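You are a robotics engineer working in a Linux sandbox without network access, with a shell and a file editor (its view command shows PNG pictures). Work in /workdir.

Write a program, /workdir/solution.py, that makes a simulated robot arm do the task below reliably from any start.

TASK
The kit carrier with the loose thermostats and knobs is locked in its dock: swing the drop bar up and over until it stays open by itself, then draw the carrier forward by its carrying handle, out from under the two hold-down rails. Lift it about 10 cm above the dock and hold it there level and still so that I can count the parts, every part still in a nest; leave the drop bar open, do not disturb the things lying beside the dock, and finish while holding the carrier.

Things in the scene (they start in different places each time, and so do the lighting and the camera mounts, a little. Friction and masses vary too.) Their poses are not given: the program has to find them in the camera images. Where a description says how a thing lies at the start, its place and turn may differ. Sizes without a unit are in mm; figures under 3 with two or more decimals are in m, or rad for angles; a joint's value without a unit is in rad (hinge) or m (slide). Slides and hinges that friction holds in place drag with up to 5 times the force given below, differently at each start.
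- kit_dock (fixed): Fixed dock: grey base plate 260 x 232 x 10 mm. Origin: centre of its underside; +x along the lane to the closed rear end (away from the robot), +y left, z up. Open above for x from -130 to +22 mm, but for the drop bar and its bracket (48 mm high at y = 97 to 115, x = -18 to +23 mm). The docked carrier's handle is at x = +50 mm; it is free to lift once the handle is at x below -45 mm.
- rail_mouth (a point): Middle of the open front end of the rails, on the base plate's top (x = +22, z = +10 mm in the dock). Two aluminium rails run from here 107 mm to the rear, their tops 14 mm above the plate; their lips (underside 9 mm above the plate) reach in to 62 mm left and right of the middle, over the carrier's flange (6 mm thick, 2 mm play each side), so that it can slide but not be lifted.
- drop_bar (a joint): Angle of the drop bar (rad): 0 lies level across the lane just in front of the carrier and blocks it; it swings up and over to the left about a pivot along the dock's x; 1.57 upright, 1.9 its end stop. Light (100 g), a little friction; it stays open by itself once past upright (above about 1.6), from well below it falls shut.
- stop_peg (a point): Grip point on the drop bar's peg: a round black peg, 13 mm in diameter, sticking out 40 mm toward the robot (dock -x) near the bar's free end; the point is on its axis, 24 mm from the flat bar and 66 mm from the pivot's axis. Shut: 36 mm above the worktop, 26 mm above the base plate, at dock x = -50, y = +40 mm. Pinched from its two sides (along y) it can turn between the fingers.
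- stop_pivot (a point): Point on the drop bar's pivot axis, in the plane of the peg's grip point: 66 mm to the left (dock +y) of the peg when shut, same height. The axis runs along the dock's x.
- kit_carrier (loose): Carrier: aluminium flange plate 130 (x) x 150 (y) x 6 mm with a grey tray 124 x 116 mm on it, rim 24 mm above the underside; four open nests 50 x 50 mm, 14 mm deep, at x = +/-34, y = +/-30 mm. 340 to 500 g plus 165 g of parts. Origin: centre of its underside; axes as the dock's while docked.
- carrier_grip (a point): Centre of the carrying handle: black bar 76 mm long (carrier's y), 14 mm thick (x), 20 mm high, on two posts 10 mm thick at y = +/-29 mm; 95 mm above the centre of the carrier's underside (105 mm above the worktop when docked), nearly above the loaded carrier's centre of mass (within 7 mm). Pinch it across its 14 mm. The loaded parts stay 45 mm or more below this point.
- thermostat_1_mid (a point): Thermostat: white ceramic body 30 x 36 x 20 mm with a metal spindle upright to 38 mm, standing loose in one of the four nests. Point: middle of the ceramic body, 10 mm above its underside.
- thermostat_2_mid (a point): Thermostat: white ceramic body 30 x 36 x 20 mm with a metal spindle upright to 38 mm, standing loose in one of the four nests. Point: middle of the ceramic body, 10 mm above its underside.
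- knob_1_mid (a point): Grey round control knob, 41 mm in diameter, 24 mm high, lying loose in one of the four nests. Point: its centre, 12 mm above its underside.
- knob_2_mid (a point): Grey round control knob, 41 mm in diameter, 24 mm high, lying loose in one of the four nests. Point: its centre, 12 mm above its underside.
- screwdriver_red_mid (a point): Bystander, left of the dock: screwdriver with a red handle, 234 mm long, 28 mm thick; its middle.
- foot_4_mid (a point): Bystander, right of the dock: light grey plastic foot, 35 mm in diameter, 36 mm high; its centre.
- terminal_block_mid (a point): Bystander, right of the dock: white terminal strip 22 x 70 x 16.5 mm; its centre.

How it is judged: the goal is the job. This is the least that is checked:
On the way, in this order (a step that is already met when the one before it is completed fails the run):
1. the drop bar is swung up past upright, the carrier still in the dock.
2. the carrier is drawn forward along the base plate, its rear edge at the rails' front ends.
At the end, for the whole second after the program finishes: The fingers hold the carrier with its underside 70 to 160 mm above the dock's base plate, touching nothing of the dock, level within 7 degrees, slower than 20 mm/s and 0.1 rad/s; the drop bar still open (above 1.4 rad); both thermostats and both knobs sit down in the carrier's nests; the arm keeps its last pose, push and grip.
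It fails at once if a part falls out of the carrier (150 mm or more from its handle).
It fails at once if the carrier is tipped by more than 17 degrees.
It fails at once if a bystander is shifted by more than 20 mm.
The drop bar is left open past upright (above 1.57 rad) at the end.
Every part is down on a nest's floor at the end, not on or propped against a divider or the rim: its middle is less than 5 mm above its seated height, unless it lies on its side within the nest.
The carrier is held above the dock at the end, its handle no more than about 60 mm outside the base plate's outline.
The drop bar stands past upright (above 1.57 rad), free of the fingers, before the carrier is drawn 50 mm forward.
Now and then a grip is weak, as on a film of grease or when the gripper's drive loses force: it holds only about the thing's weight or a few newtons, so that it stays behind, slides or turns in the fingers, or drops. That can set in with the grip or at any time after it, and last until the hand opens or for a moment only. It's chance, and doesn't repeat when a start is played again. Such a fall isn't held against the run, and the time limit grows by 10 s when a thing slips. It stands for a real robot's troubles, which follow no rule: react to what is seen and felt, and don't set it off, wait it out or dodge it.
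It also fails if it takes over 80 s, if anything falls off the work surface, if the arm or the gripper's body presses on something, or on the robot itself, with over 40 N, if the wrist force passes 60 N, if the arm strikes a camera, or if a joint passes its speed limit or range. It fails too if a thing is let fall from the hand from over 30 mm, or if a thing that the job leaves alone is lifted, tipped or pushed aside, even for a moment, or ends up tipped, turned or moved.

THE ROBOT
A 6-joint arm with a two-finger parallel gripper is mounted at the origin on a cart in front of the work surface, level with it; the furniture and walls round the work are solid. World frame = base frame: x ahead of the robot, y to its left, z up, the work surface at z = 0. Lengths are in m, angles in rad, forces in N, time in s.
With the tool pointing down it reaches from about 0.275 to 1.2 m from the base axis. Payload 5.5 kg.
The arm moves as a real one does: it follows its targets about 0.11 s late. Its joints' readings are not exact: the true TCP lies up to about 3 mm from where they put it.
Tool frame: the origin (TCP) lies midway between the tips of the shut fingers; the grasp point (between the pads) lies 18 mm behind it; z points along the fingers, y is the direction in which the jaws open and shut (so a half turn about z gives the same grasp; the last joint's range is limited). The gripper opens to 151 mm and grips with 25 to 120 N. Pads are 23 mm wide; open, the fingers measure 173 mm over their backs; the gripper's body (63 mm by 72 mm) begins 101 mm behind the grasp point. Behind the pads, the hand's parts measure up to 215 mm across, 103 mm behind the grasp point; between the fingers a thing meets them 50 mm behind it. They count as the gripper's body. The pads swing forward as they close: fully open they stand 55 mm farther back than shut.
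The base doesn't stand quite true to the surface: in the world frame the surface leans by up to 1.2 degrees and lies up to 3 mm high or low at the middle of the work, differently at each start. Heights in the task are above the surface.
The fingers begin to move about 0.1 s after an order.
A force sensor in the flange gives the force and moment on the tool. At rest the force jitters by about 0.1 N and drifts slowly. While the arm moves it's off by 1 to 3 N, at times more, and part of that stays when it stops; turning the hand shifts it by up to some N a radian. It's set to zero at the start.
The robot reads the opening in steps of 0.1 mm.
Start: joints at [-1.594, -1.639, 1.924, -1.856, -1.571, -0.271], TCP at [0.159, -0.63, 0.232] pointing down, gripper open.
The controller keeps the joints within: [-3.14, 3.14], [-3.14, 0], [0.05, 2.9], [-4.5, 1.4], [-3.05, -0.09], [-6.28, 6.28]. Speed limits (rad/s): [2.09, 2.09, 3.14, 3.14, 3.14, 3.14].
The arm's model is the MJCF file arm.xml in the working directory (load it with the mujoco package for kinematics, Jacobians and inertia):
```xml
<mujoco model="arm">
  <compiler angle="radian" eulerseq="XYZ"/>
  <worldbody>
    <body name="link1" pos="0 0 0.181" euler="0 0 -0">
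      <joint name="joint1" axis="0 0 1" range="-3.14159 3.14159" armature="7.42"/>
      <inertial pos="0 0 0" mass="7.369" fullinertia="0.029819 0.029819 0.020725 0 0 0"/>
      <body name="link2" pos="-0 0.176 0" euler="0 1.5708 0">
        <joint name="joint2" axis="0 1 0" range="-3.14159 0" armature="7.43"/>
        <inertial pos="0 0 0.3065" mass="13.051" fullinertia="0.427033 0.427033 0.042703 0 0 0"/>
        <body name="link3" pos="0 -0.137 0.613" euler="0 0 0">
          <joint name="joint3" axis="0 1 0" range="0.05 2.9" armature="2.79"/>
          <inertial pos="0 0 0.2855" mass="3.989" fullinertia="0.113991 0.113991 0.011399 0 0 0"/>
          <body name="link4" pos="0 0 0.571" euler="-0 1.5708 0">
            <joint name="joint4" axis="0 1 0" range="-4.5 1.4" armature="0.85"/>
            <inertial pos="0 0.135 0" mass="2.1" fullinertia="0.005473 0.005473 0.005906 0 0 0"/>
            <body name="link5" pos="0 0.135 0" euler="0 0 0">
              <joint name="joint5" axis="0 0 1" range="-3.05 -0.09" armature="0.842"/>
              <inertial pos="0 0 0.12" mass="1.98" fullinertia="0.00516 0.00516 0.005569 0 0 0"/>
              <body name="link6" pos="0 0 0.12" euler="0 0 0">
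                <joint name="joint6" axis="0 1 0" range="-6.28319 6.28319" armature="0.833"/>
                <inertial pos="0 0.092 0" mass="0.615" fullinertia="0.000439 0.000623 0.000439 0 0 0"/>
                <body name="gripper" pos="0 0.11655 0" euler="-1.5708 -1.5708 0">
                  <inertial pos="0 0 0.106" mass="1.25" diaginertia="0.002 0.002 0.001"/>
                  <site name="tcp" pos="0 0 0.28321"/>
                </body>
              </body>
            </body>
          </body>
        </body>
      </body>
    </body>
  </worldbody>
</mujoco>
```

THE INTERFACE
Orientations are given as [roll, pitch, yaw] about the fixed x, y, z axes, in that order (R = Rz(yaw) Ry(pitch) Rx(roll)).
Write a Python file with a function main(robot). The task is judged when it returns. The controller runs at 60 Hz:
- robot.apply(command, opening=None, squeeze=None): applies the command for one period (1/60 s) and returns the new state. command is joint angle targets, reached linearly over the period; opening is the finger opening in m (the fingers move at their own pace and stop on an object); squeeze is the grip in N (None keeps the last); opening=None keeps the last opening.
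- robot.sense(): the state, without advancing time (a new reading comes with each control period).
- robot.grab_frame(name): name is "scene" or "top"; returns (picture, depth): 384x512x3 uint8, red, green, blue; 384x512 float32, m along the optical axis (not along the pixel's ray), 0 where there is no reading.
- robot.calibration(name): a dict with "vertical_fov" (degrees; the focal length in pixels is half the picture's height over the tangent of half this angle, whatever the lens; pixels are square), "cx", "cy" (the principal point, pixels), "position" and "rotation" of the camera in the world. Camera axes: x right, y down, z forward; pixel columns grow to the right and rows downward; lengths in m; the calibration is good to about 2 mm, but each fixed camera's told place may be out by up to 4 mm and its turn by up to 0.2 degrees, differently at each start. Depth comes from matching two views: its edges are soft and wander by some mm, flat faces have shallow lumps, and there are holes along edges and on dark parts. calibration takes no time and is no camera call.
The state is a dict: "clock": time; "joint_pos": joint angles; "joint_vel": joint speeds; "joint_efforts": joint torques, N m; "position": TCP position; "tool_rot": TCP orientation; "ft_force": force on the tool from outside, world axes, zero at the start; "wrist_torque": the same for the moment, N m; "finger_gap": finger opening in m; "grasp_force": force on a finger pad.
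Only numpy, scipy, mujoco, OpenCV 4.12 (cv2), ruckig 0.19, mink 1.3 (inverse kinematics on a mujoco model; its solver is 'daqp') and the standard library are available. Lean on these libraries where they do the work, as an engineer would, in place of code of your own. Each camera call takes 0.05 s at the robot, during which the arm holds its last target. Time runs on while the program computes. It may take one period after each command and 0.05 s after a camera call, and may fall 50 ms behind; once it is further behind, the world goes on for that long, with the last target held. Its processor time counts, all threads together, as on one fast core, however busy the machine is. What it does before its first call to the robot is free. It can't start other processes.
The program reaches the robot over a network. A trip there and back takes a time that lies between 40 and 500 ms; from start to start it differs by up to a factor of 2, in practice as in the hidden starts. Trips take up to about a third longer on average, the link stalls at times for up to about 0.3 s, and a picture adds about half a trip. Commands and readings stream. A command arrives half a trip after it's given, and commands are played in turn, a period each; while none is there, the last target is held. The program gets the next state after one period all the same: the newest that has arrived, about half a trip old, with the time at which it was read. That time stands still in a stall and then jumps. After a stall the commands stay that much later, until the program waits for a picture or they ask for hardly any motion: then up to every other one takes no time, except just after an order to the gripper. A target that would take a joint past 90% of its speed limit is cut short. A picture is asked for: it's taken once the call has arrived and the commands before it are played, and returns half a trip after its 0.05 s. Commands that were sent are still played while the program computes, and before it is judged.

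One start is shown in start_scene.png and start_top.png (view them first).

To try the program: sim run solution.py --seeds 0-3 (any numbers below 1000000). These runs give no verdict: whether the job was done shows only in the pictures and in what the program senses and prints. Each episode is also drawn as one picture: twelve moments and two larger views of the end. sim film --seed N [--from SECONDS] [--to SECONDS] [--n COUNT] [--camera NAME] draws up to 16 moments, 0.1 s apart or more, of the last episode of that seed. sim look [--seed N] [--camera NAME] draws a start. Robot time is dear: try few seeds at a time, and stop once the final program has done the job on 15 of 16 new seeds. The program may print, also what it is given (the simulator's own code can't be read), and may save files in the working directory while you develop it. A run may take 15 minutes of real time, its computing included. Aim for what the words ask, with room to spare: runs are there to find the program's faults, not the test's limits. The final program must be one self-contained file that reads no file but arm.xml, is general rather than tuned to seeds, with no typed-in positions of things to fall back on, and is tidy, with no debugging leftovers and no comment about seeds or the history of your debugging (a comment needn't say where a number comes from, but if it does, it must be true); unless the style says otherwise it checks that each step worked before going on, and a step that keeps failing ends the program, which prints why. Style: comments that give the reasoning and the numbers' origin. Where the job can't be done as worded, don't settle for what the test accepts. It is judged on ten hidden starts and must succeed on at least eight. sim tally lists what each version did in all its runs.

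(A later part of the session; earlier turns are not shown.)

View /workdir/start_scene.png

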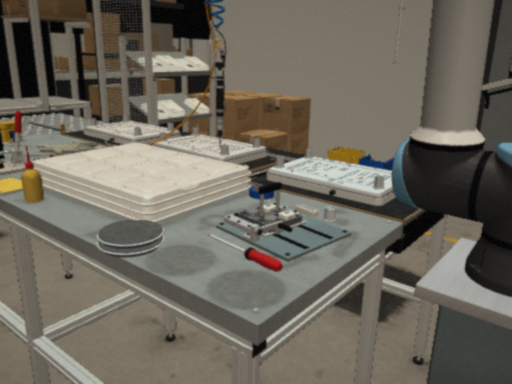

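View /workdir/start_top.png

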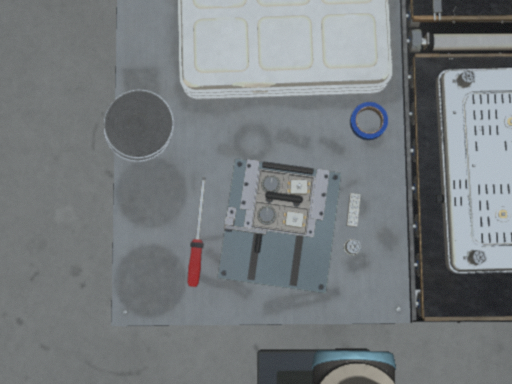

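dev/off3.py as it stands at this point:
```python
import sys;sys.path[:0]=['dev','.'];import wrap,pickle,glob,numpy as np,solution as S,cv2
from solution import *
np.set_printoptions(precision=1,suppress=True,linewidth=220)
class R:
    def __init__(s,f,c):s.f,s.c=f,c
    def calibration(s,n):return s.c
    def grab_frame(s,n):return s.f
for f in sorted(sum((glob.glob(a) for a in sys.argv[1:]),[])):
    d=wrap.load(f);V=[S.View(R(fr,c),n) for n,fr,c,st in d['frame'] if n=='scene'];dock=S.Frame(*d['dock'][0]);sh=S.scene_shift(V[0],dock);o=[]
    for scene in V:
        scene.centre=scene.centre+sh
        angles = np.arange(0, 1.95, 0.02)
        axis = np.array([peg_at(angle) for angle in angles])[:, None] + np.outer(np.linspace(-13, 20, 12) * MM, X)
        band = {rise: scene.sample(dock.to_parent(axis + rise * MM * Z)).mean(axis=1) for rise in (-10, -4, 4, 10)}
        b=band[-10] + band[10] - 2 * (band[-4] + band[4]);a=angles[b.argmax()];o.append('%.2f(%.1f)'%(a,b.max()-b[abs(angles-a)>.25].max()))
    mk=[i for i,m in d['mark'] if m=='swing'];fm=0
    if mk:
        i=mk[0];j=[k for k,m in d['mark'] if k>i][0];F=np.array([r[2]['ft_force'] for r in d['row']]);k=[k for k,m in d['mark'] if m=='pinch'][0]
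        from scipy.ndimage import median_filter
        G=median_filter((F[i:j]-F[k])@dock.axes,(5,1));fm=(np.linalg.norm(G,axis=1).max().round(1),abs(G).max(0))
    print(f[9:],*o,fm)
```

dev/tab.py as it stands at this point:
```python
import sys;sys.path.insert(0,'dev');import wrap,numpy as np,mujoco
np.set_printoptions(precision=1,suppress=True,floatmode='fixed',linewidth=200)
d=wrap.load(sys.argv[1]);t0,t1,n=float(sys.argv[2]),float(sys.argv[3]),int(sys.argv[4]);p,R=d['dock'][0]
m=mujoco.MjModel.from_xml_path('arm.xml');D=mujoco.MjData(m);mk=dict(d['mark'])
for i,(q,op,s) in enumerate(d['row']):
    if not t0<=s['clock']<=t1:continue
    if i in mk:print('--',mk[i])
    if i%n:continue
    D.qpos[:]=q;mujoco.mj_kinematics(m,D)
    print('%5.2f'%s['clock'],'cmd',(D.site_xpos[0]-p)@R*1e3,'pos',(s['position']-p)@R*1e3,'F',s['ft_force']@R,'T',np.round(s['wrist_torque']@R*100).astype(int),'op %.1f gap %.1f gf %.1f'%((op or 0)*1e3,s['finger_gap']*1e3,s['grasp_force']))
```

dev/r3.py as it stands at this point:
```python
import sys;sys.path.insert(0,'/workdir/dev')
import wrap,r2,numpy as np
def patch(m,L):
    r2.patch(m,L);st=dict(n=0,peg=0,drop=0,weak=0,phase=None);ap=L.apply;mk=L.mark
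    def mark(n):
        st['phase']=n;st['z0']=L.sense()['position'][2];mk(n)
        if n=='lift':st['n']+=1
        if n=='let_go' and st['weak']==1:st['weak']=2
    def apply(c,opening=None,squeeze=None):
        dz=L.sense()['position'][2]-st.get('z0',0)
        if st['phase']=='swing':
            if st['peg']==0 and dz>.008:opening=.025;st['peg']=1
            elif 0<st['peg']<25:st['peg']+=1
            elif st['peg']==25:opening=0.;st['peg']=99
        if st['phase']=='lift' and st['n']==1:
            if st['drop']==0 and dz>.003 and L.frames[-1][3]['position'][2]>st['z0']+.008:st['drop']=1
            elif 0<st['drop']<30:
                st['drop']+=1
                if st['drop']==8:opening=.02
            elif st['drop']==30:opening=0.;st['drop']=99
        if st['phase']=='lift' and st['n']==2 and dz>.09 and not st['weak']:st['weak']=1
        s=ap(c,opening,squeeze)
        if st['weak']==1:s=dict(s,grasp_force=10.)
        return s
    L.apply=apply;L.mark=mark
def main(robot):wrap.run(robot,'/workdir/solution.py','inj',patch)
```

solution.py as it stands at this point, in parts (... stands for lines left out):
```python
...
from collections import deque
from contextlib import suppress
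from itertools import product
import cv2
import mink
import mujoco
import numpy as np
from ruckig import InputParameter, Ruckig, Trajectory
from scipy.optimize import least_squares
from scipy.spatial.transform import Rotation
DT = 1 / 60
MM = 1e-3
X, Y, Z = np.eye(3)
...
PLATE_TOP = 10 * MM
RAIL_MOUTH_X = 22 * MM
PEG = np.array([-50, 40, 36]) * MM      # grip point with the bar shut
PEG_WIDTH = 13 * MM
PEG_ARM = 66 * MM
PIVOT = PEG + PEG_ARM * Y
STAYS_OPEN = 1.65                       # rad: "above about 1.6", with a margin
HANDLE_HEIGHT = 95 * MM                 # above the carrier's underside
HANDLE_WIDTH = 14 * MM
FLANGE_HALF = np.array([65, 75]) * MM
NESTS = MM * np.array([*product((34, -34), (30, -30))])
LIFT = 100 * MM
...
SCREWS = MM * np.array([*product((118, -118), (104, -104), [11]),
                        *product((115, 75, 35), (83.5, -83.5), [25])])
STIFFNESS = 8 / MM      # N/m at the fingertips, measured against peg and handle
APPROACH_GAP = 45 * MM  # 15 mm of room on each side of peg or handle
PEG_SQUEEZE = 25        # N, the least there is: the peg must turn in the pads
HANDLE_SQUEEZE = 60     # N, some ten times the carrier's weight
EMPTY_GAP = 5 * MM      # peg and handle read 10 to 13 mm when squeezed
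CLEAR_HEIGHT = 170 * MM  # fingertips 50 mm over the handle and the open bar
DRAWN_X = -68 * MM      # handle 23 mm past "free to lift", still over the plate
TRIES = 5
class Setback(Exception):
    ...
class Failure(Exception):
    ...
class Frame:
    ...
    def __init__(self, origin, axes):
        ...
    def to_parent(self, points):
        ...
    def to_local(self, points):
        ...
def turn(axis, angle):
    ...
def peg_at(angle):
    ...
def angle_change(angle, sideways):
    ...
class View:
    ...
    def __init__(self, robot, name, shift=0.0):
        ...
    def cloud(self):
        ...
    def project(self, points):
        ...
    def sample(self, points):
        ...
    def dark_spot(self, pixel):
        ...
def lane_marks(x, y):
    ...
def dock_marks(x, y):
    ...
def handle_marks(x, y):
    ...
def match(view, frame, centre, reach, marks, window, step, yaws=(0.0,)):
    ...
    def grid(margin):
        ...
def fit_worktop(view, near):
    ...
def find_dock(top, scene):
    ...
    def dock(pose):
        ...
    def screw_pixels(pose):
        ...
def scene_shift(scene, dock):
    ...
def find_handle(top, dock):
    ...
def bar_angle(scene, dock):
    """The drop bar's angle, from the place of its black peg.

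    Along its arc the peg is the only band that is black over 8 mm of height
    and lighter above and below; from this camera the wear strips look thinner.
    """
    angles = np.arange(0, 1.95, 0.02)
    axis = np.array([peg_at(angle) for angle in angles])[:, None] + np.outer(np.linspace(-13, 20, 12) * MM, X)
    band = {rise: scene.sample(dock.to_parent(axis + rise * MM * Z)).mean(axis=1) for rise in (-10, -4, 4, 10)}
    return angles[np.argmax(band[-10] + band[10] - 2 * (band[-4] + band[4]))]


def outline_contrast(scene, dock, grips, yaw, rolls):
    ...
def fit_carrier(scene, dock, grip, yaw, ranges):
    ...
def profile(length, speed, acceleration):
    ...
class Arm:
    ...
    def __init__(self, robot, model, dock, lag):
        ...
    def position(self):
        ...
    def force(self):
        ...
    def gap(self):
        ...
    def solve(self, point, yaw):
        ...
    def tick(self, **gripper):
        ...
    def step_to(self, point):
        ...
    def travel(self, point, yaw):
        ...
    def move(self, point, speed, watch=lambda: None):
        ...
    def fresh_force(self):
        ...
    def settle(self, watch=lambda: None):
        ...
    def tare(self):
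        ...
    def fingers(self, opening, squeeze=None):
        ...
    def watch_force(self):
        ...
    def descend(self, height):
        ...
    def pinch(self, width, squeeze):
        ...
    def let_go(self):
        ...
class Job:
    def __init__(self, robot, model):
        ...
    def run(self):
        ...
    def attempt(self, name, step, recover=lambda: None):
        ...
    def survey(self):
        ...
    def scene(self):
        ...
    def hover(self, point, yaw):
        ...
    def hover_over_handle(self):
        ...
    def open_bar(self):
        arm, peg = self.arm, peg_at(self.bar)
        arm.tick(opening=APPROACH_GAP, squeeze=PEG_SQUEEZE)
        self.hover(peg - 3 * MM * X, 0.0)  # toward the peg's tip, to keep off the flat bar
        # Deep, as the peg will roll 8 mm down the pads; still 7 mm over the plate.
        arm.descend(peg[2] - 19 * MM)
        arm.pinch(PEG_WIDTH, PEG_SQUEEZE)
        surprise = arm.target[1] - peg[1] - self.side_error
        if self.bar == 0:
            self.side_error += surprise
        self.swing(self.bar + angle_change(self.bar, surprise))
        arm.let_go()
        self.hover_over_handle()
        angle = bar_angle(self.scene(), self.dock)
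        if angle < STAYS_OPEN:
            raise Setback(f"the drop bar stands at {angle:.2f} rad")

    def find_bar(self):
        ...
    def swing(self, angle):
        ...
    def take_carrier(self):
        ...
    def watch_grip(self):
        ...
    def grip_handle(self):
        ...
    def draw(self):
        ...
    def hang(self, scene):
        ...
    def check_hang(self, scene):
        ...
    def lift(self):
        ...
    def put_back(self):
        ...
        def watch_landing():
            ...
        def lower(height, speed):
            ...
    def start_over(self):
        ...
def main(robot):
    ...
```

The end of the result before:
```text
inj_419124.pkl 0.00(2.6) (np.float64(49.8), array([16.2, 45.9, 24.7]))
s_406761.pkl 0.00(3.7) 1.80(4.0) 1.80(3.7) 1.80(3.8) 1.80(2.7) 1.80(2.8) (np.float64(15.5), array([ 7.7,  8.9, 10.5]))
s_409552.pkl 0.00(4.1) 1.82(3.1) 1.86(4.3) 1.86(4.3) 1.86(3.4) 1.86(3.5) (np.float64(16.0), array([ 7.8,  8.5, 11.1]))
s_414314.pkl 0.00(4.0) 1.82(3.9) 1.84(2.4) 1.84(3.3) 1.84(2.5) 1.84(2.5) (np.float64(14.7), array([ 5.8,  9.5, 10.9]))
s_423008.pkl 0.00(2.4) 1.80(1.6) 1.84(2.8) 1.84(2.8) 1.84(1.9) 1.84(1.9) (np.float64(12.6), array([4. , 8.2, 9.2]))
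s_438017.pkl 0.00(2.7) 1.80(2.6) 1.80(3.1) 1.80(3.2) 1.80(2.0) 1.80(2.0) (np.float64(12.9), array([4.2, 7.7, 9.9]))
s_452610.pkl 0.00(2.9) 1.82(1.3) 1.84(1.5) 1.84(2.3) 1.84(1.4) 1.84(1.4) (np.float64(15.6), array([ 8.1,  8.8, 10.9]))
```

```bash
cd /workdir; python - <<'E'
s=open('solution.py').read()
def rep(a,b):
    global s
    assert s.count(a)==1,(s.count(a),a);s=s.replace(a,b)
rep('''    angles = np.arange(0, 1.95, 0.02)
''','''    # Depth is too soft for the angle, but tells if the bar stands over its bracket.
    off_pivot = dock.to_local(scene.cloud()) - PIVOT
    standing = np.all(abs(off_pivot / MM - [10, 20, 60]) < [35, 30, 25], axis=1).sum() > 15
    angles = np.arange(1.0 if standing else 0.0, 1.95, 0.02)
''')
rep("if self.bar == 0:\n","if self.bar < 0.1:  # level, the peg's y is known whatever the exact angle\n")
open('solution.py','w').write(s)
s=open('dev/r3.py').read()
s=s.replace("    L.apply=apply;","""    sw=m.Job.swing
    def swing(self,a):
        print('swing from',round(self.bar,2),round(a,2));sw(self,a+(.08 if st['peg'] else 0))
    m.Job.swing=swing
    L.apply=apply;""").replace("            elif 0<st['peg']<25:st['peg']+=1\n            elif st['peg']==25:opening=0.;st['peg']=99\n","")
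open('dev/r3.py','w').write(s)
E
sim run dev/r3.py --seeds 8;  python dev/off3.py 'dev/logs/inj*'; python dev/tab.py dev/logs/inj_419124.pkl 15 90 20
```

```text
seed 8: stopped at 80.00 s: out of time (80.0 s, 0.49 s of it while the program computed)
  peaks (forces smoothed over 0.04 s; joint_speed as a share of its limit): {'wrist_N': 27.13, 'joint_speed': 0.48}
  printed:
    /workdir/dev/logs/inj_419124.pkl
    swing from 0.0 0.0
    10.4 s, opening the drop bar: the fingers lost the peg
    swing from 0.22 0.22
    38.7 s, taking the carrier: the grip fell to 11 N
    52.2 s, taking the carrier: the grip fell to 31 N
    65.9 s, taking the carrier: the grip fell to 10 N
seed 8 drawn, picture: /workdir/pics/film_21_8.png
1 run
inj_419124.pkl 0.00(2.6) 0.22(2.8) 1.80(2.7) 1.80(2.8) 1.80(2.9) 1.80(3.1) 1.80(3.0) 1.80(2.8) 1.80(1.3) 1.80(2.8) (np.float64(8.4), array([3.7, 1.5, 7.5]))
15.28 cmd [-53.0  42.8  31.4] pos [-53.0  42.8  44.6] F [ 9.5  1.0 -0.1] T [  1  -3 -10] op 45.0 gap 45.0 gf 0.0
15.62 cmd [-53.0  42.8  31.4] pos [-53.1  42.8  31.5] F [ 8.9  0.4 -0.0] T [  0  -5 -10] op 45.0 gap 45.0 gf 0.0
-- pinch
15.93 cmd [-53.0  42.8  31.4] pos [-53.0  42.8  31.4] F [8.8 0.5 0.1] T [ 0 -4 -9] op 31.0 gap 45.0 gf 0.0
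16.28 cmd [-53.0  42.8  31.4] pos [-53.0  42.8  31.4] F [ 8.8  0.3 -0.1] T [-1 -4 -9] op 26.0 gap 31.0 gf 0.0
16.60 cmd [-53.0  42.8  31.4] pos [-53.0  42.8  31.4] F [ 8.8  0.5 -0.0] T [ 0 -4 -9] op 26.0 gap 26.0 gf 0.0
16.95 cmd [-53.0  42.8  31.4] pos [-53.0  42.8  31.4] F [ 9.1  0.2 -0.0] T [ -1  -3 -10] op 21.0 gap 25.4 gf 0.0
17.28 cmd [-53.0  42.8  31.4] pos [-53.0  42.8  31.4] F [ 9.0  0.5 -0.2] T [ 0 -4 -9] op 16.0 gap 21.0 gf 0.0
17.60 cmd [-53.0  42.8  31.4] pos [-53.0  42.8  31.4] F [ 8.8  0.3 -0.2] T [-1 -4 -9] op 0.0 gap 16.0 gf 0.0
17.95 cmd [-53.0  42.8  31.4] pos [-53.0  42.9  31.4] F [9.0 1.1 0.1] T [ 43  -8 -24] op 0.0 gap 11.2 gf 26.9
-- swing
18.27 cmd [-53.0  43.9  34.9] pos [-53.0  42.9  31.4] F [9.1 1.4 0.2] T [ 42  -9 -25] op 0.0 gap 11.2 gf 26.9
18.61 cmd [-53.0  47.3  43.2] pos [-53.1  43.6  34.1] F [11.6 -1.4 -5.3] T [ -93 -101  -26] op 0.0 gap 11.2 gf 26.2
18.96 cmd [-53.0  51.6  51.1] pos [-53.1  46.6  42.8] F [ 9.3 -6.8 -3.1] T [-306  -26  -24] op 0.0 gap 11.2 gf 25.9
19.28 cmd [-53.0  56.5  58.4] pos [-53.0  50.2  50.7] F [  6.6 -11.7   0.4] T [-494   68  -26] op 0.0 gap 11.2 gf 26.0
19.62 cmd [-53.0  62.1  65.1] pos [-53.0  54.8  58.2] F [  3.7 -14.4   5.1] T [-635  172  -28] op 0.0 gap 11.2 gf 26.1
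19.95 cmd [-53.0  68.0  70.8] pos [-52.9  60.1  65.1] F [  0.8 -18.3   9.8] T [-744  281  -28] op 0.0 gap 11.2 gf 26.2
20.28 cmd [-53.0  67.5  70.8] pos [-52.8  65.7  71.0] F [ -1.7 -20.0  15.1] T [-789  403  -31] op 0.0 gap 11.2 gf 26.4
20.52 cmd [-53.0  67.0  70.8] pos [-52.8  65.9  71.3] F [  0.0 -18.5  12.8] T [-711  322  -28] op 0.0 gap 11.2 gf 26.1
20.95 cmd [-53.0  66.5  70.8] pos [-52.8  65.7  71.3] F [  0.7 -14.5  12.1] T [-570  296  -30] op 0.0 gap 11.2 gf 26.0
21.27 cmd [-53.0  73.1  76.1] pos [-52.9  66.4  72.0] F [  4.0 -13.3   6.1] T [-500  174  -27] op 0.0 gap 11.2 gf 25.2
21.62 cmd [-53.0  80.8  80.7] pos [-52.8  73.4  77.6] F [  0.7 -14.5  11.6] T [-580  300  -27] op 0.0 gap 11.2 gf 25.4
21.96 cmd [-53.0  83.9  82.3] pos [-52.7  81.2  82.1] F [  1.0 -12.0  11.9] T [-466  267  -22] op 0.0 gap 11.2 gf 25.0
22.28 cmd [-53.0  91.9  85.3] pos [-52.7  84.5  83.4] F [  3.3 -10.1  10.0] T [-409  190  -24] op 0.0 gap 11.2 gf 24.8
22.62 cmd [-53.0 100.7  86.9] pos [-52.6  92.3  86.2] F [ 4.4 -8.6 10.0] T [-342  161  -26] op 0.0 gap 11.2 gf 24.9
22.95 cmd [-53.0 109.6  86.9] pos [-52.6 101.3  87.4] F [ 7.1 -6.5  5.9] T [-263   44  -23] op 0.0 gap 11.2 gf 24.6
23.29 cmd [-53.0 118.5  85.8] pos [-52.5 110.6  87.3] F [ 6.6 -5.2  8.4] T [-233   80  -25] op 0.0 gap 11.2 gf 25.3
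23.62 cmd [-53.0 121.9  85.0] pos [-52.5 119.1  86.0] F [ 8.9 -4.9  3.5] T [-214  -22  -24] op 0.0 gap 11.2 gf 24.9
23.96 cmd [-53.0 121.9  85.0] pos [-52.5 121.6  85.5] F [ 7.2 -3.9  6.9] T [-170   40  -25] op 0.0 gap 11.2 gf 25.3
-- let_go
24.27 cmd [-53.0 121.9  85.0] pos [-52.5 121.6  85.5] F [ 7.2 -3.7  6.7] T [-170   40  -24] op 45.0 gap 11.2 gf 25.3
24.60 cmd [-53.0 121.9  85.0] pos [-53.0 121.9  85.0] F [ 8.6 -0.2  0.2] T [ 0 -4 -8] op 45.0 gap 45.0 gf 0.0
24.95 cmd [-53.0 121.9 101.5] pos [-53.1 121.9  85.3] F [ 8.8 -0.1 -0.0] T [  0  -4 -10] op 45.0 gap 45.0 gf 0.0
25.28 cmd [-53.0 121.9 149.3] pos [-53.2 121.9 107.5] F [ 9.3  0.3 -0.3] T [-1 -5 -9] op 45.0 gap 45.0 gf 0.0
25.62 cmd [-53.0 121.9 169.9] pos [-52.8 121.9 155.5] F [9.4 0.4 0.1] T [-1 -5 -9] op 45.0 gap 45.0 gf 0.0
25.94 cmd [-49.0 118.1 170.2] pos [-52.8 121.9 170.0] F [ 9.0  0.5 -0.2] T [-1 -4 -9] op 45.0 gap 45.0 gf 0.0
26.27 cmd [-26.7  95.8 171.0] pos [-48.0 117.2 170.3] F [ 9.7 -0.0 -0.8] T [-10 -16  -8] op 45.0 gap 45.0 gf 0.0
26.62 cmd [  2.6  62.5 171.4] pos [-33.4 102.8 170.9] F [9.9 2.3 0.1] T [ 5 -2 -8] op 45.0 gap 45.0 gf 0.0
26.96 cmd [ 29.8  26.8 170.9] pos [ -4.3  70.7 171.4] F [10.3  4.3  0.3] T [ 0 -4 -5] op 45.0 gap 45.0 gf 0.0
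27.28 cmd [ 45.4   3.7 170.1] pos [ 23.0  36.2 171.2] F [10.8  7.3 -0.8] T [ 0 -7 -1] op 45.0 gap 45.0 gf 0.0
27.62 cmd [ 47.0   1.2 170.0] pos [ 42.8   7.6 170.2] F [10.0  8.2  0.4] T [-9 -9  4] op 45.0 gap 45.0 gf 0.0
27.93 cmd [ 47.0   1.2 170.0] pos [ 47.0   1.2 170.0] F [9.0 9.3 0.3] T [-1 -5  4] op 45.0 gap 45.0 gf 0.0
-- grip_handle
28.59 cmd [ 47.0   1.2 164.6] pos [ 47.0   1.2 170.0] F [9.3 9.3 0.4] T [ 0 -4  4] op 45.0 gap 45.0 gf 0.0
28.93 cmd [ 47.0   1.2 135.0] pos [ 47.2   1.2 159.1] F [10.3  8.5  0.3] T [ 0 -5  5] op 45.0 gap 45.0 gf 0.0
29.25 cmd [ 47.0   1.2 102.0] pos [ 47.1   1.2 130.5] F [8.6 8.8 0.1] T [ 0 -5  3] op 45.0 gap 45.0 gf 0.0
29.58 cmd [47.0  1.2 87.1] pos [46.9  1.2 98.3] F [ 9.8  8.9 -0.4] T [ 0 -5  5] op 45.0 gap 45.0 gf 0.0
29.92 cmd [47.0  1.2 87.0] pos [46.9  1.2 87.0] F [8.9 8.9 0.1] T [-1 -4  4] op 45.0 gap 45.0 gf 0.0
-- pinch
30.25 cmd [47.0  1.2 87.0] pos [47.0  1.2 87.0] F [9.1 8.5 0.4] T [-1 -5  4] op 32.0 gap 45.0 gf 0.0
30.58 cmd [47.0  1.2 87.0] pos [47.0  1.2 87.0] F [9.0 8.7 0.3] T [-1 -3  5] op 27.0 gap 32.0 gf 0.0
30.91 cmd [47.0  1.2 87.0] pos [47.0  1.2 87.0] F [9.0 8.8 0.3] T [ 0 -4  5] op 27.0 gap 27.0 gf 0.0
31.26 cmd [47.0  1.2 87.0] pos [47.2  1.2 87.1] F [11.3  8.8  2.2] T [  4 -61   3] op 22.0 gap 24.4 gf 0.4
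31.58 cmd [47.0  1.2 87.0] pos [47.0  1.2 87.0] F [9.1 8.6 0.1] T [ 0 -5  4] op 17.0 gap 22.0 gf 0.0
31.92 cmd [47.0  1.2 87.0] pos [47.0  1.2 87.0] F [9.6 8.5 0.2] T [-1 -5  6] op 0.0 gap 17.0 gf 0.0
32.25 cmd [47.0  1.2 87.0] pos [47.6  1.1 87.6] F [9.1 9.1 6.6] T [9 7 5] op 0.0 gap 11.0 gf 61.2
32.59 cmd [47.0  1.2 88.0] pos [47.6  1.1 87.6] F [9.2 8.9 6.7] T [9 4 5] op 0.0 gap 11.0 gf 61.2
-- draw
32.91 cmd [45.1  1.2 88.2] pos [46.7  1.3 87.8] F [ 9.5  8.1 -4.5] T [ -3 -23   6] op 0.0 gap 11.0 gf 60.2
33.25 cmd [33.0  1.2 88.2] pos [42.7  1.3 87.8] F [10.4  8.2 -4.5] T [ -2 -28   7] op 0.0 gap 11.0 gf 60.2
33.58 cmd [19.7  1.2 88.2] pos [30.2  1.3 87.8] F [10.4  8.8 -4.3] T [ -1 -23   5] op 0.0 gap 11.0 gf 60.2
33.90 cmd [ 6.3  1.2 88.2] pos [17.5  1.3 87.8] F [10.6  9.0 -3.9] T [ -2 -22   6] op 0.0 gap 11.0 gf 60.2
34.26 cmd [-7.0  1.2 88.2] pos [ 3.2  1.3 87.8] F [10.3  9.5 -3.6] T [ -3 -21   4] op 0.0 gap 11.0 gf 60.2
34.59 cmd [-20.3   1.2  88.2] pos [-9.8  1.3 87.8] F [ 9.9  9.2 -4.1] T [ -2 -21   4] op 0.0 gap 11.0 gf 60.2
34.92 cmd [-33.7   1.2  88.2] pos [-23.1   1.3  87.8] F [10.3  8.8 -4.6] T [ -2 -21   6] op 0.0 gap 11.0 gf 60.2
35.26 cmd [-47.0   1.2  88.2] pos [-36.5   1.3  87.8] F [10.0  8.9 -4.1] T [ -1 -20   4] op 0.0 gap 11.0 gf 60.2
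35.58 cmd [-60.3   1.2  88.2] pos [-49.1   1.3  87.8] F [10.5  8.7 -4.5] T [ -1 -20   5] op 0.0 gap 11.0 gf 60.2
35.92 cmd [-67.9   1.2  88.2] pos [-62.7   1.3  87.8] F [10.3  9.4 -4.5] T [ -2 -20   3] op 0.0 gap 11.0 gf 60.2
36.23 cmd [-68.0   1.2  88.2] pos [-68.2   1.3  87.8] F [10.0  9.6 -4.6] T [ -1 -19   4] op 0.0 gap 11.0 gf 60.2
-- lift
36.86 cmd [-68.0   1.2  88.4] pos [-68.3   1.3  87.8] F [ 9.9  9.8 -4.2] T [  2 -19   3] op 0.0 gap 11.0 gf 60.2
37.19 cmd [-68.0   1.2  96.1] pos [-68.7   1.4  88.7] F [10.1  8.8 -6.8] T [-2 -5  5] op 0.0 gap 11.0 gf 60.3
37.53 cmd [-68.0   1.2 100.2] pos [-68.5   1.4  97.4] F [ 9.2  8.5 -6.8] T [-1 -5  4] op 0.0 gap 11.0 gf 60.3
37.86 cmd [-68.0   1.2 100.2] pos [-68.6   1.4  99.6] F [ 8.6  9.0 -6.9] T [ 0 -5  5] op 0.0 gap 11.0 gf 60.3
38.52 cmd [-68.0   1.2 103.3] pos [-68.6   1.4  99.6] F [ 8.7  9.4 -6.8] T [ 0 -6  5] op 20.0 gap 11.0 gf 60.3
-- put_back
39.15 cmd [-68.0   1.2 110.2] pos [-68.0   1.2 110.9] F [ 9.6  9.5 -0.0] T [ 0 -4  5] op 20.0 gap 20.0 gf 0.0
39.48 cmd [-68.0   1.2 107.9] pos [-68.0   1.2 109.8] F [ 9.9  9.0 -0.0] T [ 0 -4  4] op 20.0 gap 20.0 gf 0.0
39.80 cmd [-68.0   1.2 105.5] pos [-68.0   1.2 107.6] F [ 8.7  8.8 -0.1] T [ 0 -5  5] op 20.0 gap 20.0 gf 0.0
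40.14 cmd [-68.0   1.2 103.2] pos [-68.0   1.2 105.9] F [9.3 8.7 0.2] T [-1 -3  5] op 20.0 gap 20.0 gf 0.0
40.48 cmd [-68.0   1.2 100.9] pos [-68.0   1.2 103.6] F [ 9.4  9.0 -0.1] T [ 1 -5  5] op 20.0 gap 20.0 gf 0.0
40.81 cmd [-68.0   1.2  98.5] pos [-68.0   1.2 101.3] F [ 9.6  9.0 -0.2] T [ 0 -4  4] op 20.0 gap 20.0 gf 0.0
41.14 cmd [-68.0   1.2  96.2] pos [-68.0   1.2  99.0] F [9.0 9.1 0.5] T [ 0 -3  4] op 20.0 gap 20.0 gf 0.0
41.47 cmd [-68.0   1.2  93.9] pos [-68.0   1.2  96.7] F [ 9.5  9.1 -0.4] T [ 0 -5  5] op 20.0 gap 20.0 gf 0.0
41.82 cmd [-68.0   1.2  91.5] pos [-68.0   1.2  94.3] F [ 9.0  9.3 -0.1] T [ 0 -4  4] op 20.0 gap 20.0 gf 0.0
42.14 cmd [-68.0   1.2  89.2] pos [-68.0   1.2  92.0] F [9.0 9.0 0.5] T [-1 -4  3] op 20.0 gap 20.0 gf 0.0
42.48 cmd [-68.0   1.2  88.2] pos [-68.0   1.2  89.6] F [9.8 8.2 0.3] T [ 0 -3  6] op 20.0 gap 20.0 gf 0.0
42.77 cmd [-68.0   1.2  88.2] pos [-68.0   1.2  88.2] F [9.7 8.9 0.4] T [ 0 -4  6] op 20.0 gap 20.0 gf 0.0
-- let_go
43.13 cmd [-68.0   1.2  88.2] pos [-68.0   1.2  88.2] F [9.8 8.7 0.3] T [-1 -4  6] op 45.0 gap 20.0 gf 0.0
43.48 cmd [-68.0   1.2  88.2] pos [-68.0   1.2  88.2] F [10.0  8.7  0.2] T [-1 -4  5] op 45.0 gap 44.9 gf 0.0
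43.80 cmd [-68.0   1.2 106.7] pos [-68.1   1.3  88.5] F [ 9.9  8.9 -0.2] T [ 0 -4  5] op 45.0 gap 45.0 gf 0.0
44.15 cmd [-68.0   1.2 154.0] pos [-68.1   1.3 115.3] F [ 9.7  9.6 -0.7] T [ 1 -4  3] op 45.0 gap 45.0 gf 0.0
44.48 cmd [-68.0   1.2 170.0] pos [-67.8   1.2 159.3] F [9.2 9.1 0.2] T [ 0 -4  4] op 45.0 gap 45.0 gf 0.0
44.81 cmd [-66.0 -29.7 174.7] pos [-67.9   0.7 170.1] F [9.4 9.6 0.0] T [ 6 -2  5] op 45.0 gap 45.0 gf 0.0
45.12 cmd [ -79.1 -168.0  195.8] pos [-65.8 -43.7 176.8] F [10.6 11.1 -1.9] T [ 36 -10   3] op 45.0 gap 45.0 gf 0.0
45.44 cmd [-124.1 -291.3  215.8] pos [ -80.6 -174.4  196.8] F [11.4  8.7 -0.2] T [  0 -19   1] op 45.0 gap 45.0 gf 0.0
46.20 cmd [-135.7 -312.7  219.5] pos [-135.7 -312.7  219.5] F [11.6  6.0 -0.1] T [-1 -5 -2] op 45.0 gap 45.0 gf 0.0
46.54 cmd [-115.8 -272.1  212.6] pos [-134.4 -310.3  219.1] F [10.3  5.4  0.1] T [-11  -1  -3] op 45.0 gap 45.0 gf 0.0
46.87 cmd [ -75.7 -127.5  189.7] pos [-108.8 -255.5  209.9] F [10.4  4.7  1.1] T [-39   5   0] op 45.0 gap 45.0 gf 0.0
47.11 cmd [-73.5 -12.7 172.1] pos [ -79.1 -150.8  193.3] F [11.6  7.4  1.7] T [ -1 -20   2] op 45.0 gap 45.0 gf 0.0
47.52 cmd [-75.0   1.2 170.0] pos [-71.6 -38.4 176.2] F [10.4  6.5  0.5] T [-24 -10   5] op 45.0 gap 45.0 gf 0.0
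47.87 cmd [-75.0   1.2 170.0] pos [-75.0   1.0 170.0] F [ 9.5  9.7 -0.2] T [ 5 -4  6] op 45.0 gap 45.0 gf 0.0
-- grip_handle
48.21 cmd [-75.0   1.2 163.7] pos [-75.0   1.2 170.0] F [9.4 9.4 0.2] T [ 0 -4  6] op 45.0 gap 45.0 gf 0.0
48.52 cmd [-75.0   1.2 133.3] pos [-74.8   1.2 160.4] F [ 9.6 10.1  1.4] T [-1 -4  6] op 45.0 gap 45.0 gf 0.0
48.85 cmd [-75.0   1.2 100.5] pos [-74.9   1.2 130.5] F [8.6 8.5 0.3] T [-2 -4  4] op 45.0 gap 45.0 gf 0.0
49.21 cmd [-75.0   1.2  87.0] pos [-75.1   1.2  96.5] F [ 9.7  9.0 -0.9] T [ 0 -4  5] op 45.0 gap 45.0 gf 0.0
49.54 cmd [-75.0   1.2  87.0] pos [-75.1   1.2  87.0] F [ 9.6 10.0 -0.1] T [ 0 -4  5] op 45.0 gap 45.0 gf 0.0
-- pinch
49.87 cmd [-75.0   1.2  87.0] pos [-75.0   1.2  87.0] F [ 9.5 10.4 -0.1] T [ 0 -4  4] op 32.0 gap 45.0 gf 0.0
50.21 cmd [-75.0   1.2  87.0] pos [-75.0   1.2  87.0] F [ 9.4 10.0 -0.0] T [-1 -4  4] op 32.0 gap 32.0 gf 0.0
50.53 cmd [-75.0   1.2  87.0] pos [-75.0   1.2  87.0] F [ 9.5 10.0  0.1] T [-1 -4  4] op 27.0 gap 32.0 gf 0.0
50.87 cmd [-75.0   1.2  87.0] pos [-74.9   1.2  87.0] F [10.2 10.4 -0.1] T [  4 -30   4] op 22.0 gap 27.0 gf 0.3
51.21 cmd [-75.0   1.2  87.0] pos [-75.0   1.2  87.0] F [ 9.0  9.8 -0.3] T [-1 -5  4] op 17.0 gap 22.0 gf 0.0
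51.53 cmd [-75.0   1.2  87.0] pos [-74.8   1.2  87.1] F [9.9 9.5 1.0] T [ -6 -28   3] op 17.0 gap 18.4 gf 0.3
51.88 cmd [-75.0   1.2  87.0] pos [-75.0   1.2  87.0] F [ 9.4  9.9 -0.3] T [ 1 -8  5] op 0.0 gap 17.0 gf 0.0
52.21 cmd [-75.0   1.2  87.0] pos [-74.3   1.1  87.6] F [9.6 9.5 7.7] T [ -2 -11   0] op 0.0 gap 11.0 gf 61.3
-- let_go
52.52 cmd [-75.0   1.2  87.0] pos [-74.6   1.1  87.4] F [10.8  9.2  2.7] T [ -8 -55   5] op 45.0 gap 12.8 gf 25.5
52.87 cmd [-75.0   1.2  87.0] pos [-75.0   1.2  87.0] F [9.2 9.5 0.1] T [ 0 -4  5] op 45.0 gap 45.0 gf 0.0
53.18 cmd [-75.0   1.2 105.6] pos [-75.0   1.2  87.1] F [9.2 9.0 0.0] T [ 0 -4  4] op 45.0 gap 45.0 gf 0.0
53.53 cmd [-75.0   1.2 153.1] pos [-75.2   1.3  98.0] F [ 8.6  9.3 -1.2] T [ 1 -5  5] op 45.0 gap 45.0 gf 0.0
53.88 cmd [-75.0   1.2 170.0] pos [-74.9   1.2 144.6] F [ 9.2  8.5 -1.3] T [ 3 -6  5] op 45.0 gap 45.0 gf 0.0
54.19 cmd [-73.1 -25.3 174.1] pos [-74.8   1.2 169.3] F [9.1 9.1 0.4] T [ 0 -4  5] op 45.0 gap 45.0 gf 0.0
54.53 cmd [ -83.9 -157.6  194.5] pos [-73.4 -21.9 173.5] F [ 9.2 11.5 -1.3] T [36 -6  3] op 45.0 gap 45.0 gf 0.0
54.84 cmd [-128.3 -284.2  215.2] pos [ -79.7 -135.2  191.0] F [ 9.9 10.5 -0.2] T [  9 -20   1] op 45.0 gap 45.0 gf 0.0
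55.62 cmd [-141.5 -308.8  219.5] pos [-141.5 -308.8  219.5] F [10.8  5.6 -0.3] T [-1 -3 -2] op 45.0 gap 45.0 gf 0.0
55.96 cmd [-123.7 -273.3  213.4] pos [-141.0 -307.8  219.4] F [ 9.9  4.9 -0.2] T [-15   4  -2] op 45.0 gap 45.0 gf 0.0
56.27 cmd [ -82.6 -134.6  190.9] pos [-117.4 -259.2  211.0] F [10.4  3.9  1.0] T [-35   3   0] op 45.0 gap 45.0 gf 0.0
56.63 cmd [-78.4 -16.3 172.6] pos [ -82.2 -129.1  189.9] F [10.2 11.1 -0.0] T [ 50 -10   2] op 45.0 gap 45.0 gf 0.0
56.96 cmd [-80.0   0.2 170.0] pos [-77.1 -42.5 176.6] F [10.3 10.1 -1.8] T [34 -9  5] op 45.0 gap 45.0 gf 0.0
57.30 cmd [-80.0   0.2 170.0] pos [-80.0  -0.0 170.0] F [ 8.9  9.8 -0.6] T [ 6 -4  5] op 45.0 gap 45.0 gf 0.0
-- grip_handle
57.63 cmd [-80.0   0.2 164.6] pos [-80.0   0.2 170.0] F [ 8.9  9.3 -0.5] T [ 1 -5  5] op 45.0 gap 45.0 gf 0.0
57.97 cmd [-80.0   0.2 135.0] pos [-79.8   0.2 161.0] F [8.9 9.1 0.9] T [-1 -3  6] op 45.0 gap 45.0 gf 0.0
58.29 cmd [-80.0   0.2 102.0] pos [-80.0   0.2 130.5] F [ 8.8  8.7 -0.7] T [ 0 -4  5] op 45.0 gap 45.0 gf 0.0
58.62 cmd [-80.0   0.2  87.1] pos [-80.1   0.2  99.0] F [ 7.9 10.4 -0.9] T [ 0 -5  4] op 45.0 gap 45.0 gf 0.0
58.96 cmd [-80.0   0.2  87.0] pos [-80.1   0.2  87.0] F [9.6 9.1 0.3] T [ 0 -4  7] op 45.0 gap 45.0 gf 0.0
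-- pinch
59.28 cmd [-80.0   0.2  87.0] pos [-80.0   0.2  87.0] F [9.8 9.4 0.1] T [ 0 -4  7] op 32.0 gap 45.0 gf 0.0
59.62 cmd [-80.0   0.2  87.0] pos [-80.0   0.2  87.0] F [ 9.6  9.3 -0.1] T [ 0 -4  7] op 27.0 gap 32.0 gf 0.0
59.96 cmd [-80.0   0.2  87.0] pos [-80.0   0.2  87.0] F [ 9.7  9.5 -0.0] T [-1 -4  7] op 27.0 gap 27.0 gf 0.0
60.17 cmd [-80.0   0.2  87.0] pos [-80.0   0.2  87.0] F [ 9.7  9.2 -0.0] T [-1 -4  6] op 22.0 gap 27.0 gf 0.0
60.61 cmd [-80.0   0.2  87.0] pos [-80.0   0.2  87.0] F [ 9.6  9.3 -0.1] T [-1 -4  7] op 17.0 gap 22.0 gf 0.0
60.96 cmd [-80.0   0.2  87.0] pos [-80.0   0.2  87.0] F [9.3 9.2 0.1] T [ 0 -4  6] op 0.0 gap 17.0 gf 0.0
61.29 cmd [-80.0   0.2  87.0] pos [-80.0   0.2  87.0] F [9.2 9.0 0.2] T [-1 -5  5] op 0.0 gap 17.0 gf 0.0
61.62 cmd [-80.0   0.2  87.1] pos [-79.4   0.1  87.6] F [9.3 9.4 7.5] T [ 1 -6  4] op 0.0 gap 11.0 gf 61.1
-- draw
61.92 cmd [-80.0   0.2  88.3] pos [-79.4   0.1  87.6] F [10.6  8.8  4.3] T [-10 -64   5] op 0.0 gap 11.0 gf 60.7
62.29 cmd [-80.0   0.2  88.3] pos [-80.5   0.4  87.8] F [ 9.2  9.2 -6.1] T [-1 -9  6] op 0.0 gap 11.0 gf 60.2
-- lift
62.93 cmd [-80.0   0.2  90.6] pos [-80.5   0.4  87.8] F [ 9.2  9.0 -6.2] T [ -2 -10   6] op 0.0 gap 11.0 gf 60.2
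63.25 cmd [-80.0   0.2  99.4] pos [-80.6   0.4  91.7] F [ 9.0  9.4 -6.7] T [-1 -6  7] op 0.0 gap 11.0 gf 60.2
63.60 cmd [-80.0   0.2 100.3] pos [-80.5   0.4  99.3] F [ 9.5  9.5 -6.5] T [ 0 -6  6] op 0.0 gap 11.0 gf 60.3
64.19 cmd [-80.0   0.2 100.3] pos [-80.6   0.4  99.8] F [ 9.4  9.1 -7.0] T [ 0 -6  6] op 0.0 gap 11.0 gf 60.2
64.53 cmd [-80.0   0.2 108.0] pos [-80.6   0.4 100.0] F [ 9.3  9.1 -7.1] T [-1 -7  6] op 0.0 gap 11.0 gf 60.2
64.87 cmd [-80.0   0.2 130.7] pos [-80.7   0.4 111.3] F [ 8.6  9.9 -6.4] T [-2 -5  5] op 0.0 gap 11.0 gf 60.2
65.20 cmd [-80.0   0.2 154.0] pos [-80.3   0.3 132.2] F [ 7.9  8.7 -5.2] T [ -2 -13   5] op 0.0 gap 11.0 gf 60.3
65.53 cmd [-80.0   0.2 177.2] pos [-80.5   0.4 151.9] F [ 8.9  9.1 -6.9] T [ 0 -6  5] op 0.0 gap 11.0 gf 60.3
65.87 cmd [-80.0   0.2 188.2] pos [-80.5   0.3 175.1] F [ 8.8  9.2 -6.6] T [-1 -5  5] op 0.0 gap 11.0 gf 60.3
-- put_back
66.20 cmd [-80.0   0.2 180.2] pos [-80.4   0.3 187.5] F [ 8.6  9.5 -6.4] T [-1 -6  5] op 0.0 gap 11.0 gf 60.3
66.53 cmd [-80.0   0.2 138.2] pos [-80.2   0.3 175.1] F [ 9.9  8.6 -4.5] T [-2 -6  6] op 0.0 gap 11.0 gf 60.3
66.87 cmd [-80.0   0.2 120.3] pos [-80.7   0.4 132.8] F [ 9.7  9.0 -7.8] T [-1 -6  7] op 0.0 gap 11.0 gf 60.2
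67.49 cmd [-80.0   0.2 116.6] pos [-80.5   0.4 119.7] F [ 9.0  9.5 -6.4] T [ 0 -6  5] op 0.0 gap 11.0 gf 60.3
67.83 cmd [-80.0   0.2 103.7] pos [-80.5   0.4 113.5] F [ 9.1  9.4 -5.6] T [-1 -6  6] op 0.0 gap 11.0 gf 60.3
68.13 cmd [-80.0   0.2  93.2] pos [-80.5   0.4 101.9] F [ 9.3  9.7 -6.3] T [-1 -6  6] op 0.0 gap 11.0 gf 60.3
68.48 cmd [-80.0   0.2  92.1] pos [-80.7   0.4  92.4] F [ 8.9  9.6 -6.4] T [-1 -6  4] op 0.0 gap 11.0 gf 60.3
68.80 cmd [-80.0   0.2  89.8] pos [-80.6   0.4  91.1] F [ 8.3  9.1 -5.9] T [-2 -5  4] op 0.0 gap 11.0 gf 60.3
69.15 cmd [-80.0   0.2  88.3] pos [-80.6   0.4  88.8] F [ 8.9  9.3 -6.3] T [-1 -5  4] op 0.0 gap 11.0 gf 60.3
69.49 cmd [-80.0   0.2  88.3] pos [-80.5   0.4  87.8] F [ 8.6  9.7 -5.8] T [-1 -5  6] op 0.0 gap 11.0 gf 60.4
-- let_go
69.83 cmd [-80.0   0.2  88.3] pos [-80.5   0.4  87.8] F [ 8.8  9.7 -6.1] T [ -5 -10   6] op 45.0 gap 11.6 gf 48.8
70.12 cmd [-80.0   0.2  88.8] pos [-80.0   0.2  88.3] F [ 9.2  9.7 -0.3] T [ 0 -5  6] op 45.0 gap 45.0 gf 0.0
70.49 cmd [-80.0   0.2 116.0] pos [-80.2   0.3  90.6] F [ 9.2  9.2 -1.1] T [ 1 -4  5] op 45.0 gap 45.0 gf 0.0
70.80 cmd [-80.0   0.2 161.0] pos [-80.1   0.3 120.2] F [ 8.7  9.8 -0.4] T [ 1 -4  6] op 45.0 gap 45.0 gf 0.0
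71.14 cmd [-80.0   0.1 170.0] pos [-79.7   0.2 163.5] F [9.2 9.2 0.1] T [ 1 -5  5] op 45.0 gap 45.0 gf 0.0
71.47 cmd [-77.6 -49.0 177.6] pos [-79.8  -1.8 170.3] F [ 9.7 10.4 -0.2] T [21 -2  7] op 45.0 gap 45.0 gf 0.0
71.82 cmd [ -99.2 -197.1  200.9] pos [-78.0 -66.0 180.2] F [11.4  9.3 -1.2] T [ 35 -14   4] op 45.0 gap 45.0 gf 0.0
72.12 cmd [-140.6 -296.7  217.7] pos [-101.7 -205.7  202.4] F [10.4  6.7  2.0] T [-24  -9   1] op 45.0 gap 45.0 gf 0.0
72.84 cmd [-145.7 -305.8  219.4] pos [-146.2 -306.8  219.5] F [11.3  6.7 -0.6] T [ 0 -5 -3] op 45.0 gap 45.0 gf 0.0
73.17 cmd [-118.0 -246.2  209.1] pos [-143.4 -301.8  218.7] F [9.7 4.2 0.2] T [-29  10   0] op 45.0 gap 45.0 gf 0.0
73.51 cmd [-83.9 -94.8 184.8] pos [-111.0 -227.9  206.1] F [11.1  5.4 -0.1] T [-36  -3   0] op 45.0 gap 45.0 gf 0.0
73.83 cmd [-85.4  -5.0 170.8] pos [-83.2 -83.6 183.1] F [9.1 9.4 0.1] T [ 30 -16   5] op 45.0 gap 45.0 gf 0.0
74.18 cmd [-86.0   0.2 170.0] pos [-85.8  -2.4 170.4] F [ 9.0 10.6 -0.6] T [23 -1  5] op 45.0 gap 45.0 gf 0.0
-- grip_handle
74.52 cmd [-86.0   0.2 170.0] pos [-86.0   0.2 170.0] F [9.1 9.0 0.1] T [ 0 -4  6] op 45.0 gap 45.0 gf 0.0
74.84 cmd [-86.0   0.2 156.2] pos [-86.0   0.2 169.8] F [9.3 8.9 0.4] T [-1 -4  7] op 45.0 gap 45.0 gf 0.0
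75.16 cmd [-86.0   0.2 123.3] pos [-85.8   0.2 158.5] F [8.4 8.9 0.9] T [-1 -5  5] op 45.0 gap 45.0 gf 0.0
75.51 cmd [-86.0   0.2  93.1] pos [-86.0   0.2 124.6] F [ 8.8  9.5 -0.2] T [-1 -4  5] op 45.0 gap 45.0 gf 0.0
75.84 cmd [-86.0   0.2  87.0] pos [-86.1   0.3  94.2] F [ 8.8 10.3  0.5] T [-2 -3  5] op 45.0 gap 45.0 gf 0.0
76.17 cmd [-86.0   0.2  87.0] pos [-86.0   0.2  87.0] F [9.0 9.8 0.3] T [-2 -4  5] op 45.0 gap 45.0 gf 0.0
-- pinch
76.52 cmd [-86.0   0.2  87.0] pos [-86.0   0.2  87.0] F [8.7 9.8 0.4] T [-1 -4  5] op 32.0 gap 44.4 gf 0.0
76.84 cmd [-86.0   0.2  87.0] pos [-86.0   0.2  87.0] F [ 8.9 10.0  0.3] T [-1 -5  5] op 27.0 gap 32.0 gf 0.0
77.17 cmd [-86.0   0.2  87.0] pos [-86.0   0.2  87.0] F [ 8.9 10.0  0.3] T [-2 -4  5] op 22.0 gap 27.0 gf 0.0
77.50 cmd [-86.0   0.2  87.0] pos [-85.9   0.2  87.1] F [ 8.5 10.2  0.0] T [ 0 -2  4] op 22.0 gap 22.1 gf 0.0
77.84 cmd [-86.0   0.2  87.0] pos [-86.0   0.2  87.0] F [10.2 10.2  1.7] T [  16 -126    0] op 17.0 gap 20.5 gf 2.3
78.16 cmd [-86.0   0.2  87.0] pos [-86.0   0.2  87.0] F [8.9 9.9 0.2] T [-1 -3  5] op 0.0 gap 17.0 gf 0.0
78.51 cmd [-86.0   0.2  87.0] pos [-85.4   0.1  87.6] F [8.4 9.9 7.6] T [ 6 10  5] op 0.0 gap 11.0 gf 61.1
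78.83 cmd [-86.0   0.2  88.3] pos [-85.4   0.1  87.6] F [10.0  9.7  4.4] T [ -6 -51   4] op 0.0 gap 11.0 gf 60.7
-- draw
79.18 cmd [-86.0   0.2  88.3] pos [-86.5   0.4  87.8] F [ 8.7  9.7 -5.0] T [ -3 -10   6] op 0.0 gap 11.0 gf 60.2
-- lift
79.79 cmd [-86.0   0.2  89.0] pos [-86.5   0.4  87.8] F [ 8.8  9.4 -5.2] T [ -3 -10   6] op 0.0 gap 11.0 gf 60.3
```

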